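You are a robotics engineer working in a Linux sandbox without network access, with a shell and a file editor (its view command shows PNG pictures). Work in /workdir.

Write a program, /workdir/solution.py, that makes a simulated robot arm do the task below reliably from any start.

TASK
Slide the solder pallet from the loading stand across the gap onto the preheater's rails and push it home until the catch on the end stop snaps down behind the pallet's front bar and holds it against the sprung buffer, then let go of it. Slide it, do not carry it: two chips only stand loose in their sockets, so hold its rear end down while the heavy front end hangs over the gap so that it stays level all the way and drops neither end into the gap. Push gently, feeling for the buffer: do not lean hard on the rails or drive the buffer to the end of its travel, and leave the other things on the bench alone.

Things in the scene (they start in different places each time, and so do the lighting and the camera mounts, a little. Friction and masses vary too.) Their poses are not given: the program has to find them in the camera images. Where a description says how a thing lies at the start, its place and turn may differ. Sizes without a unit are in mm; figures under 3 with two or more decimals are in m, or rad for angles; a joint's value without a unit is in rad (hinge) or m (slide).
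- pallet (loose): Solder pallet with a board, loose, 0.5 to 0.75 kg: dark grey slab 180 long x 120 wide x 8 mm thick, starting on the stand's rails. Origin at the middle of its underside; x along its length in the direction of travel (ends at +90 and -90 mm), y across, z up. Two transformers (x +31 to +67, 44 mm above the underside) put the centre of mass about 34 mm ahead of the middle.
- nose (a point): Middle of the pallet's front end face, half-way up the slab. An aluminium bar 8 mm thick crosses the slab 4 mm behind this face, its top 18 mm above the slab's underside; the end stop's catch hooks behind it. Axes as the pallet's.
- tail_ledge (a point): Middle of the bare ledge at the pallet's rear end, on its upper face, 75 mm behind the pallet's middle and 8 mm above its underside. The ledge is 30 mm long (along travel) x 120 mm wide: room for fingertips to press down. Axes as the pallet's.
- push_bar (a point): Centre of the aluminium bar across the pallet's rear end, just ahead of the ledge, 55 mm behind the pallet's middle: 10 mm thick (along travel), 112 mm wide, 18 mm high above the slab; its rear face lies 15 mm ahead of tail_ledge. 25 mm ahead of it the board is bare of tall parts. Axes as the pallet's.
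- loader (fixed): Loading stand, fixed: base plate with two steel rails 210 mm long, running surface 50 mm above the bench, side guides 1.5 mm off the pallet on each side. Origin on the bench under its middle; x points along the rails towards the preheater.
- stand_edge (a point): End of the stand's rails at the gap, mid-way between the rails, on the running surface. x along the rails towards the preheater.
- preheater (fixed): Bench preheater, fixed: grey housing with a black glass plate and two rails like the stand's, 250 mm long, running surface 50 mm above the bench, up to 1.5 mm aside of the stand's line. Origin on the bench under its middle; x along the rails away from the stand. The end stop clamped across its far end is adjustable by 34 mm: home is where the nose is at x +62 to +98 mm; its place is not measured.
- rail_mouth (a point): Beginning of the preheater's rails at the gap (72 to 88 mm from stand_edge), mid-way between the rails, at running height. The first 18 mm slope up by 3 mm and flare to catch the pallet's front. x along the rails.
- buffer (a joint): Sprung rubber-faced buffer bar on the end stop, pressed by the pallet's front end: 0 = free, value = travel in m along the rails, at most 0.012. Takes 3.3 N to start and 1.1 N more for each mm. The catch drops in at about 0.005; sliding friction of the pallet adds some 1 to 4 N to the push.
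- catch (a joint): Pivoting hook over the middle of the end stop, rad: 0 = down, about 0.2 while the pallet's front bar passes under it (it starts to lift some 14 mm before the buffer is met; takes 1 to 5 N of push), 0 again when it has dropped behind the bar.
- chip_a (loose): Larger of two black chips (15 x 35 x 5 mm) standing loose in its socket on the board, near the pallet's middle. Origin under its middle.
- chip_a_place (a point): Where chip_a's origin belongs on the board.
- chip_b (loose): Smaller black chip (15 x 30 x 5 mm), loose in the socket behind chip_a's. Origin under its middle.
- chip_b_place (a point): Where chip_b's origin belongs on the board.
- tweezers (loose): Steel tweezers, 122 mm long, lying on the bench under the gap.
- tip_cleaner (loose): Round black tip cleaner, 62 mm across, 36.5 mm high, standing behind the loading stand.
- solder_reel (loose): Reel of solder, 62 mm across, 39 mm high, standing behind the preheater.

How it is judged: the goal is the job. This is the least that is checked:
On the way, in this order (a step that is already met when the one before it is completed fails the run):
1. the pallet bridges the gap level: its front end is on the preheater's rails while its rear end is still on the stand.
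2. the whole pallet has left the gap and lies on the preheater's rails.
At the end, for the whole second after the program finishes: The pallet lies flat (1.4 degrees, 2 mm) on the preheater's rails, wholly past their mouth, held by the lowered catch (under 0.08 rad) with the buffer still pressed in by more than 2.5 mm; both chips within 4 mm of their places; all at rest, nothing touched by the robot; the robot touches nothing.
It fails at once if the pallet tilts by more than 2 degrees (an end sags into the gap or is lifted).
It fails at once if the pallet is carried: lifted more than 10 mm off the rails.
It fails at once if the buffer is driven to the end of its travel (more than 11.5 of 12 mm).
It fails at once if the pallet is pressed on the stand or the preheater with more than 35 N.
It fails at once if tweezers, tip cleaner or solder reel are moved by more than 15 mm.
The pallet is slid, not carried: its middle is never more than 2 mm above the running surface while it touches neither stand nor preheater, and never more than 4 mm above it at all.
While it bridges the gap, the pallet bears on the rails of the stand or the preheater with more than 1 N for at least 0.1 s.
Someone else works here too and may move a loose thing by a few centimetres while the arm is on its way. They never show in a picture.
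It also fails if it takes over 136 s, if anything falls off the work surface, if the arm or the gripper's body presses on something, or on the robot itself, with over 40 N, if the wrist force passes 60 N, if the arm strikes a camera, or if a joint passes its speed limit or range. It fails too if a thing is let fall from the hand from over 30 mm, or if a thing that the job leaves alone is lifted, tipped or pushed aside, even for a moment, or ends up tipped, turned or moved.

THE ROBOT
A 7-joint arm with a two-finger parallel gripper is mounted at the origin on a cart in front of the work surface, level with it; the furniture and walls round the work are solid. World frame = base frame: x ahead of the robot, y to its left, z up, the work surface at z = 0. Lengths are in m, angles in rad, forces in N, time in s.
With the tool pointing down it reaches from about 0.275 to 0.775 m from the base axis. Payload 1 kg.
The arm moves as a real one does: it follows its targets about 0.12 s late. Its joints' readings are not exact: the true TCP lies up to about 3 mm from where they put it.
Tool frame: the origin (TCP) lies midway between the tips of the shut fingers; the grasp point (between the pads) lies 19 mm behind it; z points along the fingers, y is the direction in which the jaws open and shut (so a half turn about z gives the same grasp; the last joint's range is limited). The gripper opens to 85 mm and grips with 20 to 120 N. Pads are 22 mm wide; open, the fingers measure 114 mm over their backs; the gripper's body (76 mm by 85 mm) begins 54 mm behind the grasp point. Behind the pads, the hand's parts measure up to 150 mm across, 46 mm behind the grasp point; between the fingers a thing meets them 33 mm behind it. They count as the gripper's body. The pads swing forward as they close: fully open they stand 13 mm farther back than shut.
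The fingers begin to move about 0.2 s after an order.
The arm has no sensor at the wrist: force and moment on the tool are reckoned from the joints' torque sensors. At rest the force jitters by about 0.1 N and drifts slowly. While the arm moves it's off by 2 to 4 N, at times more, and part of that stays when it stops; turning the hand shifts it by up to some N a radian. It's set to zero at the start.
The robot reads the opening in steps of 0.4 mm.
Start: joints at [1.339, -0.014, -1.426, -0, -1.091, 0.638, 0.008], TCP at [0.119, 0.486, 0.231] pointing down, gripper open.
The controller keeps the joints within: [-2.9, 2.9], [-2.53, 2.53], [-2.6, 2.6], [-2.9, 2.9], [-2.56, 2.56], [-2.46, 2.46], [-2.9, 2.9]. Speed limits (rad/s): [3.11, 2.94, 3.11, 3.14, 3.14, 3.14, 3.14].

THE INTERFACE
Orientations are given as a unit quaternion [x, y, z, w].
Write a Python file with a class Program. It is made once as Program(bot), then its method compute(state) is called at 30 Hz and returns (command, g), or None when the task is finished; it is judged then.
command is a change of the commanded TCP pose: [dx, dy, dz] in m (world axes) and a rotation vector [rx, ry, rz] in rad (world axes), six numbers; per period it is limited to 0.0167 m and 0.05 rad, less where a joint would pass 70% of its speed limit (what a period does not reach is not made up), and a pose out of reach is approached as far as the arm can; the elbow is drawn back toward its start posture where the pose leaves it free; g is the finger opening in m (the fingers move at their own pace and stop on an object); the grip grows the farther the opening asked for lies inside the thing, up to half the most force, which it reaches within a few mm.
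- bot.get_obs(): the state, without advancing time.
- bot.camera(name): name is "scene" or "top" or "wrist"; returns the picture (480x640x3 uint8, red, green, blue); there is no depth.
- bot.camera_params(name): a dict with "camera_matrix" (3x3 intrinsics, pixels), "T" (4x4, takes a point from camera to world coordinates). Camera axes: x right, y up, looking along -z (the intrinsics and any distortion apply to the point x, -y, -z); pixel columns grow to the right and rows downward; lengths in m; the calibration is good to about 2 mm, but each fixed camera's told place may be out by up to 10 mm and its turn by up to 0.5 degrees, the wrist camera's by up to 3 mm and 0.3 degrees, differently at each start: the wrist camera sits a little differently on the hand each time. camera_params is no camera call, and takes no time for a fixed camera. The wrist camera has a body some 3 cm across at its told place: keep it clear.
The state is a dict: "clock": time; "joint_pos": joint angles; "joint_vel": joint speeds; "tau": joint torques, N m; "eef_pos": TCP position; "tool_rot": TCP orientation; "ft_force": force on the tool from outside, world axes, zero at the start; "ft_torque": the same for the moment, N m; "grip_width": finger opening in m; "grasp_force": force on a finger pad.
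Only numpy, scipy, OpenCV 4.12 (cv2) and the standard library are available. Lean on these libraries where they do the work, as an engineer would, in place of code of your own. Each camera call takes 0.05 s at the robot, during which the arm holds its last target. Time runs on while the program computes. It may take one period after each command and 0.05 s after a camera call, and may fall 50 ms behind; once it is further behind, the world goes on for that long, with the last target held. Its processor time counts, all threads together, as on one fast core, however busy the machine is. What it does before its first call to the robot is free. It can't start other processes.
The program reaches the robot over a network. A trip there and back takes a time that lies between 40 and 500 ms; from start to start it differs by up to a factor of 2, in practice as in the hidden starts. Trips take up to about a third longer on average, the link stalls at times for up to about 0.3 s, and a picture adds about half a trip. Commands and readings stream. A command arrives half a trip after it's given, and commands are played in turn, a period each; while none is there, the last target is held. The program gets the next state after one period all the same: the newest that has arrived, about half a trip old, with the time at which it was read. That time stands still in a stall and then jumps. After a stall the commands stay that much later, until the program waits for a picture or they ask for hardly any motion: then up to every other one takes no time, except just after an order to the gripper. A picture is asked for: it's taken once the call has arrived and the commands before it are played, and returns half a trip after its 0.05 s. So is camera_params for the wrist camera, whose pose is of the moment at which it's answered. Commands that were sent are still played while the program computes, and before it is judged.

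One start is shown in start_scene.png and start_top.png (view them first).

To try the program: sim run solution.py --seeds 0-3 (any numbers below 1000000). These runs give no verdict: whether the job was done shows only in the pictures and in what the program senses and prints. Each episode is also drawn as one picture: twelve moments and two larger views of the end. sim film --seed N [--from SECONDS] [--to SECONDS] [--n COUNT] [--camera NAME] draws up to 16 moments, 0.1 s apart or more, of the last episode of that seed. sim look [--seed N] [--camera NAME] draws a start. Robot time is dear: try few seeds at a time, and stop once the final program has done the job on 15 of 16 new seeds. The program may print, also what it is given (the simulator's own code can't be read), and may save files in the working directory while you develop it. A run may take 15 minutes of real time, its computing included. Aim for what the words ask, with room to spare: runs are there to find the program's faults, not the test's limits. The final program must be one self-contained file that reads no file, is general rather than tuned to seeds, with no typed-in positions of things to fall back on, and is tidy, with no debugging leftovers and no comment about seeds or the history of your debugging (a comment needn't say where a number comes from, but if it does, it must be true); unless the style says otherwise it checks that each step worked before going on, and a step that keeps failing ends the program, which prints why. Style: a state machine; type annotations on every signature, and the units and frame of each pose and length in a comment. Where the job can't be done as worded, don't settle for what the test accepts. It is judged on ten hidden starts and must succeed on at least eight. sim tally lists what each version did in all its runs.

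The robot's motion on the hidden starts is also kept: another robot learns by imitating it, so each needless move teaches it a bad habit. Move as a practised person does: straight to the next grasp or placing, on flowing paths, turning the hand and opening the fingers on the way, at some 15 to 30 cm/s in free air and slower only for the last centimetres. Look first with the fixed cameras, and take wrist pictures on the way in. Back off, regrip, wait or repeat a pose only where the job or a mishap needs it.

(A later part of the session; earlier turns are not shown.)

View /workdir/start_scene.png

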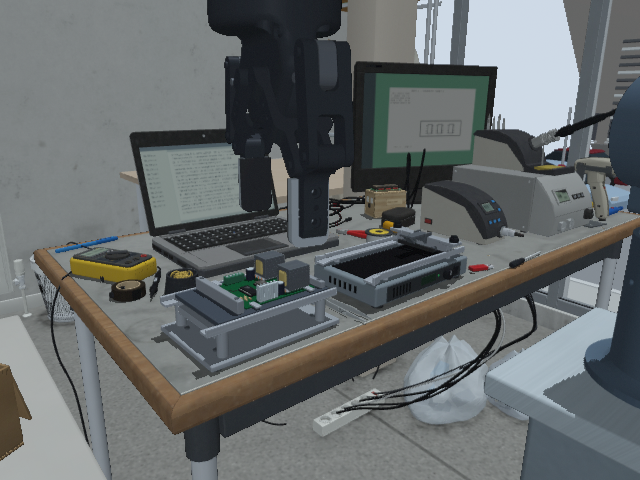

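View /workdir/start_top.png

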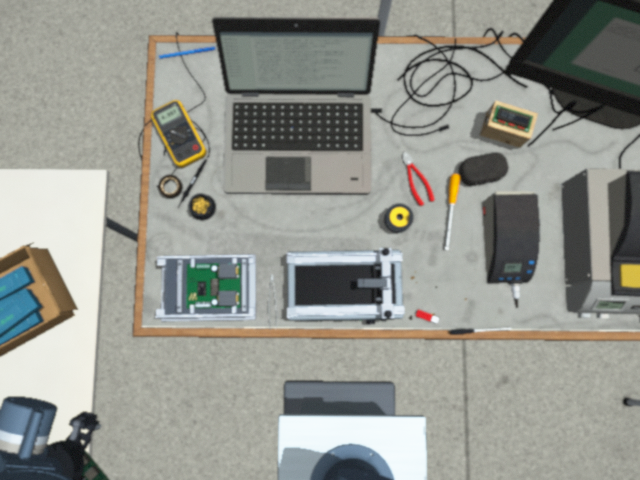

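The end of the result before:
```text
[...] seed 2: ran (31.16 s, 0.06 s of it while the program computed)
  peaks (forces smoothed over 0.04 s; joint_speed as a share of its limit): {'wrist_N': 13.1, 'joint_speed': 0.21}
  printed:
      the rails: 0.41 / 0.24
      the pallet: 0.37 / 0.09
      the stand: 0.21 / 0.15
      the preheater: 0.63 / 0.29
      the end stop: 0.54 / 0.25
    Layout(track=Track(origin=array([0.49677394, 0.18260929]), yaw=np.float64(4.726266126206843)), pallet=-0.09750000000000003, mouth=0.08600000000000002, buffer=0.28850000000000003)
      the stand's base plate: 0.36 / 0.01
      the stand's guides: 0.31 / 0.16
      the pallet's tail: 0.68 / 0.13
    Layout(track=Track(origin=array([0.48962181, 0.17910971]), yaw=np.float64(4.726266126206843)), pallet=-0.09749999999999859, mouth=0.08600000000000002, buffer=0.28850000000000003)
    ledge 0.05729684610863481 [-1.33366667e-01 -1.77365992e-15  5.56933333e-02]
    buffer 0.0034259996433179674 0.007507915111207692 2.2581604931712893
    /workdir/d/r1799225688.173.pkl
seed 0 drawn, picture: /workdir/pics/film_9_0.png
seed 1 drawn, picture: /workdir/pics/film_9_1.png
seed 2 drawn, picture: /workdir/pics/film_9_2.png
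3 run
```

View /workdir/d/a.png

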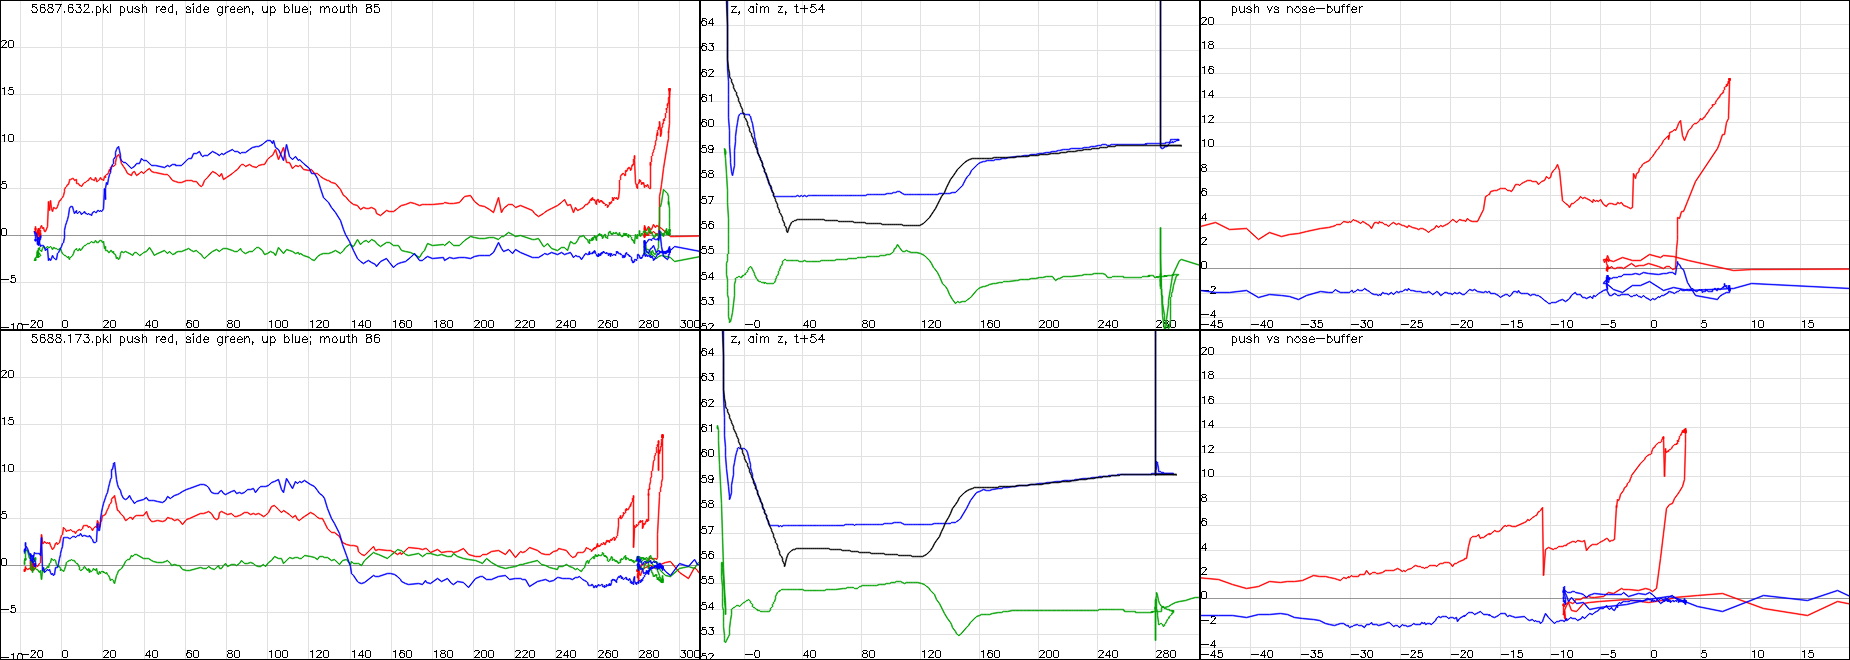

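```bash
cd /workdir; cat > dev/v6.py <<'E'
import pickle,glob,cv2,numpy as np
np.set_printoptions(precision=2,suppress=True,linewidth=200)
o=[]
for f in sorted(glob.glob('d/r*.pkl'))[-2:]:
    d=pickle.load(open(f,'rb')); p=d['pics']
    o.append(np.hstack([p[2][1],p[3][1],cv2.resize(p[4][1][200:350,250:450],(640,480))]))
    print()
    for x in [x for x in d['log'] if x[0] in('FEEL_BUFFER','LET_GO') and x[2][0]+.161-d['L'][4]>-0.003][:260:4]: print(x[0],round(x[1],2),np.array([x[2][0],x[3][0]])*1e3+161-d['L'][4]*1e3,x[3][1:]*1e3,x[4])
cv2.imwrite('d/b.png',np.vstack(o)[...,::-1])
E
python3 dev/v6.py
```

View /workdir/d/b.png

View /workdir/pics/film_9_0.png

```text

FEEL_BUFFER 18.15 [-2.81 -6.91] [ 0.07 59.34] [-5.94  0.6  -2.09]
FEEL_BUFFER 18.31 [-2.01 -6.  ] [ 0.09 59.35] [-5.61  0.2  -2.3 ]
FEEL_BUFFER 18.43 [-1.21 -5.3 ] [ 0.1  59.35] [-5.56  0.19 -2.15]
FEEL_BUFFER 18.57 [-0.41 -4.4 ] [ 0.1  59.36] [-5.13  0.54 -1.7 ]
FEEL_BUFFER 18.72 [ 0.39 -3.53] [ 0.11 59.36] [-5.25  0.19 -2.02]
FEEL_BUFFER 18.83 [ 1.19 -2.83] [ 0.11 59.36] [-5.45  0.24 -2.12]
FEEL_BUFFER 18.98 [ 1.99 -1.98] [ 0.12 59.36] [-4.97  0.58 -2.22]
FEEL_BUFFER 19.11 [ 2.79 -1.33] [ 0.13 59.36] [-7.77  0.48 -2.1 ]
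FEEL_BUFFER 19.22 [ 3.59 -0.78] [ 0.13 59.38] [-8.54  0.29 -2.22]
FEEL_BUFFER 19.38 [4.39 0.1 ] [ 0.14 59.38] [-8.99 -0.2  -2.6 ]
FEEL_BUFFER 19.52 [5.16 0.88] [ 0.14 59.38] [-9.88  0.05 -2.27]
FEEL_BUFFER 19.6 [5.75 1.35] [ 0.14 59.38] [-10.52   0.21  -2.21]
FEEL_BUFFER 19.75 [6.22 1.98] [ 0.15 59.39] [-11.17   0.07  -1.87]
FEEL_BUFFER 19.9 [6.61 2.72] [ 0.16 59.4 ] [-11.65  -0.22  -1.87]
FEEL_BUFFER 20.02 [7.1  3.42] [ 0.16 59.4 ] [-10.48   0.37  -1.75]
FEEL_BUFFER 20.17 [7.64 4.24] [ 0.16 59.4 ] [-11.7    0.09  -1.6 ]
FEEL_BUFFER 20.31 [8.1  4.81] [ 0.17 59.4 ] [-12.08  -0.11  -1.76]
FEEL_BUFFER 20.43 [8.49 5.25] [ 0.18 59.42] [-12.21   0.26  -1.91]
FEEL_BUFFER 20.54 [8.83 5.59] [ 0.18 59.43] [-12.55   0.41  -1.71]
FEEL_BUFFER 20.72 [9.08 6.22] [ 0.18 59.45] [-13.31   0.59  -1.82]
FEEL_BUFFER 20.84 [9.27 6.41] [ 0.18 59.45] [-13.44   0.53  -1.62]
FEEL_BUFFER 20.95 [9.42 6.71] [ 0.19 59.46] [-13.88   0.29  -1.75]
FEEL_BUFFER 21.08 [9.54 6.99] [ 0.18 59.47] [-14.02   0.24  -1.66]
FEEL_BUFFER 21.23 [9.63 7.3 ] [ 0.18 59.48] [-14.46   0.29  -1.43]
FEEL_BUFFER 21.38 [9.68 7.46] [ 0.19 59.5 ] [-14.68   0.15  -1.18]
FEEL_BUFFER 21.52 [9.69 7.6 ] [ 0.19 59.5 ] [-14.96   0.2   -1.37]
FEEL_BUFFER 21.58 [9.7  7.67] [ 0.19 59.5 ] [-15.05   0.22  -1.53]
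LET_GO 21.77 [9.71 7.82] [ 0.19 59.49] [-15.34   0.26  -1.53]
LET_GO 21.89 [9.71 7.87] [ 0.19 59.49] [-15.34   0.15  -1.6 ]
LET_GO 22.02 [9.71 7.91] [ 0.19 59.49] [-15.4    0.25  -1.5 ]
LET_GO 22.18 [9.71 7.91] [ 0.19 59.49] [-15.49   0.23  -1.55]
LET_GO 22.32 [9.71 7.92] [ 0.19 59.49] [-15.5    0.29  -1.54]
LET_GO 22.45 [9.71 7.92] [ 0.19 59.49] [-15.49   0.38  -1.59]
LET_GO 22.57 [9.71 7.92] [ 0.19 59.5 ] [-15.57   0.36  -1.61]
LET_GO 22.68 [9.71 7.91] [ 0.19 59.5 ] [-15.53   0.51  -1.68]
LET_GO 22.8 [9.64 7.92] [ 0.19 59.49] [-15.56   0.49  -1.68]
LET_GO 22.98 [9.33 7.92] [ 0.19 59.5 ] [-15.52   0.56  -1.67]
LET_GO 23.08 [8.71 7.92] [ 0.18 59.49] [-15.55   0.53  -1.76]
LET_GO 23.24 [7.72 7.92] [ 0.18 59.49] [-15.46   0.56  -1.72]
LET_GO 23.38 [6.41 7.91] [ 0.19 59.5 ] [-15.52   0.6   -1.77]
LET_GO 23.48 [4.85 7.92] [ 0.18 59.49] [-15.54   0.64  -1.77]
LET_GO 23.65 [3.14 7.92] [ 0.19 59.5 ] [-15.43   0.56  -1.71]
LET_GO 23.77 [1.4  7.92] [ 0.19 59.5 ] [-15.53   0.59  -1.71]
LET_GO 23.9 [-0.25  7.86] [ 0.19 59.5 ] [-12.31   1.74  -1.97]
LET_GO 24.03 [-1.69  6.98] [ 0.16 59.52] [-10.3    4.12  -2.26]
LET_GO 24.06 [-2.84  6.74] [ 0.15 59.52] [-9.82  4.53 -2.49]
LET_GO 26.89 [ 1.92 -4.35] [ 0.23 60.99] [ 0.03 -1.75 -0.89]
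LET_GO 26.92 [10.87 -4.31] [ 0.05 61.67] [ 0.16 -1.73 -1.35]
LET_GO 27.16 [22.59 -4.32] [ 0.04 83.29] [-0.46 -1.08 -0.72]
LET_GO 27.3 [34.91 -4.17] [ 1.32 98.02] [-0.57 -0.81 -1.09]
LET_GO 27.43 [45.48 -4.34] [  0.9  100.77] [-0.76 -0.52 -1.19]
LET_GO 27.56 [52.48 -0.98] [ -2.   106.82] [-0.68 -1.96 -1.34]
LET_GO 27.66 [55.4   2.31] [ -0.36 118.43] [-0.99 -2.16 -1.55]

FEEL_BUFFER 17.98 [-2.81 -6.73] [-0.1  59.33] [-4.72  0.48 -1.43]
FEEL_BUFFER 18.13 [-2.01 -5.74] [-0.09 59.34] [-4.44  0.62 -1.25]
FEEL_BUFFER 18.25 [-1.21 -5.04] [-0.09 59.33] [-4.61  0.74 -0.78]
FEEL_BUFFER 18.39 [-0.41 -4.22] [ 0.08 59.33] [-4.95  0.55 -0.73]
FEEL_BUFFER 18.51 [ 0.39 -3.53] [ 0.11 59.33] [-4.84  0.51 -0.92]
FEEL_BUFFER 18.67 [ 1.18 -3.2 ] [ 0.06 59.34] [-8.17 -0.2  -0.46]
FEEL_BUFFER 18.79 [ 1.85 -2.64] [ 0.04 59.34] [-8.88 -0.44 -0.21]
FEEL_BUFFER 18.91 [ 2.3  -2.09] [ 0.02 59.34] [-9.62 -0.59 -0.25]
FEEL_BUFFER 18.97 [ 2.61 -1.81] [ 0.02 59.34] [-10.12  -0.67  -0.16]
FEEL_BUFFER 19.19 [ 2.84 -0.75] [-0.   59.34] [-11.24  -1.03  -0.24]
FEEL_BUFFER 19.33 [ 3.04 -0.09] [-0.01 59.35] [-11.81  -1.05  -0.05]
FEEL_BUFFER 19.45 [3.23 0.28] [-0.02 59.35] [-12.19  -0.94  -0.07]
FEEL_BUFFER 19.57 [3.34 0.62] [-0.03 59.34] [-12.66  -1.31  -0.09]
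FEEL_BUFFER 19.72 [3.46 1.05] [-0.03 59.35] [-12.77  -1.31   0.05]
FEEL_BUFFER 19.87 [3.57 1.27] [-0.05 59.35] [-13.19  -1.42  -0.04]
FEEL_BUFFER 19.98 [3.65 1.4 ] [-0.05 59.35] [-13.28  -1.28  -0.05]
FEEL_BUFFER 20.12 [4.05 1.62] [-0.05 59.35] [-11.94  -1.44   0.02]
FEEL_BUFFER 20.25 [4.36 1.74] [-0.06 59.35] [-12.07  -1.48  -0.02]
FEEL_BUFFER 20.39 [4.6  1.85] [-0.06 59.35] [-12.18  -1.57  -0.17]
FEEL_BUFFER 20.53 [4.79 1.96] [-0.06 59.35] [-12.21  -1.48  -0.23]
FEEL_BUFFER 20.67 [4.96 2.27] [-0.06 59.34] [-12.43  -1.54  -0.15]
FEEL_BUFFER 20.8 [5.11 2.56] [-0.07 59.34] [-12.6   -1.63  -0.15]
FEEL_BUFFER 20.93 [5.24 2.75] [-0.07 59.35] [-12.97  -1.71  -0.07]
FEEL_BUFFER 21.02 [5.32 2.91] [-0.07 59.34] [-13.19  -1.62  -0.15]
FEEL_BUFFER 21.19 [5.34 3.1 ] [-0.07 59.35] [-13.47  -1.74  -0.21]
FEEL_BUFFER 21.33 [5.35 3.25] [-0.07 59.35] [-13.67  -1.78  -0.14]
FEEL_BUFFER 21.41 [5.37 3.33] [-0.08 59.34] [-13.63  -1.72  -0.28]
LET_GO 21.57 [5.38 3.45] [-0.07 59.35] [-13.79  -1.77  -0.22]
LET_GO 21.73 [5.38 3.49] [-0.08 59.34] [-13.82  -1.64  -0.18]
LET_GO 21.87 [5.38 3.5 ] [-0.08 59.35] [-13.81  -1.66  -0.17]
LET_GO 21.99 [5.38 3.5 ] [-0.08 59.35] [-13.71  -1.62  -0.13]
LET_GO 22.12 [5.38 3.52] [-0.08 59.35] [-13.69  -1.59  -0.17]
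LET_GO 22.25 [5.38 3.52] [-0.08 59.35] [-13.7   -1.56  -0.17]
LET_GO 22.39 [5.38 3.52] [-0.08 59.35] [-13.69  -1.5   -0.18]
LET_GO 22.52 [5.38 3.52] [-0.08 59.35] [-13.62  -1.52  -0.23]
LET_GO 22.66 [5.34 3.52] [-0.08 59.35] [-13.7   -1.46  -0.26]
LET_GO 22.78 [5.11 3.52] [-0.08 59.34] [-13.64  -1.6   -0.23]
LET_GO 22.89 [4.57 3.52] [-0.08 59.35] [-13.58  -1.48  -0.26]
LET_GO 23.06 [3.67 3.52] [-0.08 59.35] [-13.62  -1.5   -0.24]
LET_GO 23.18 [2.44 3.52] [-0.08 59.34] [-13.72  -1.45  -0.31]
LET_GO 23.31 [0.93 3.52] [-0.09 59.34] [-13.68  -1.46  -0.23]
LET_GO 23.45 [-0.75  3.52] [-0.08 59.35] [-13.67  -1.49  -0.24]
LET_GO 23.59 [-2.5   3.52] [-0.08 59.35] [-13.72  -1.37  -0.18]
LET_GO 26.73 [ 1.61 -8.48] [-1.23 66.96] [ 1.65 -0.11 -0.47]
LET_GO 26.86 [12.17 -8.6 ] [-0.23 81.26] [ 1.34 -0.51  1.01]
LET_GO 27.0 [24.5  -8.14] [ 0.67 97.06] [ 0.33 -0.23 -0.21]
LET_GO 27.1 [36.22 -6.64] [  0.35 106.69] [ 0.4  -0.37 -0.33]
LET_GO 27.27 [45.17 -0.14] [  0.13 123.38] [ 0.29 -0.28 -0.08]
LET_GO 27.38 [50.09  7.23] [  0.29 134.24] [-0.47 -1.1  -0.99]
LET_GO 27.52 [51.36 20.25] [  0.46 147.87] [0.47 0.21 0.1 ]
```

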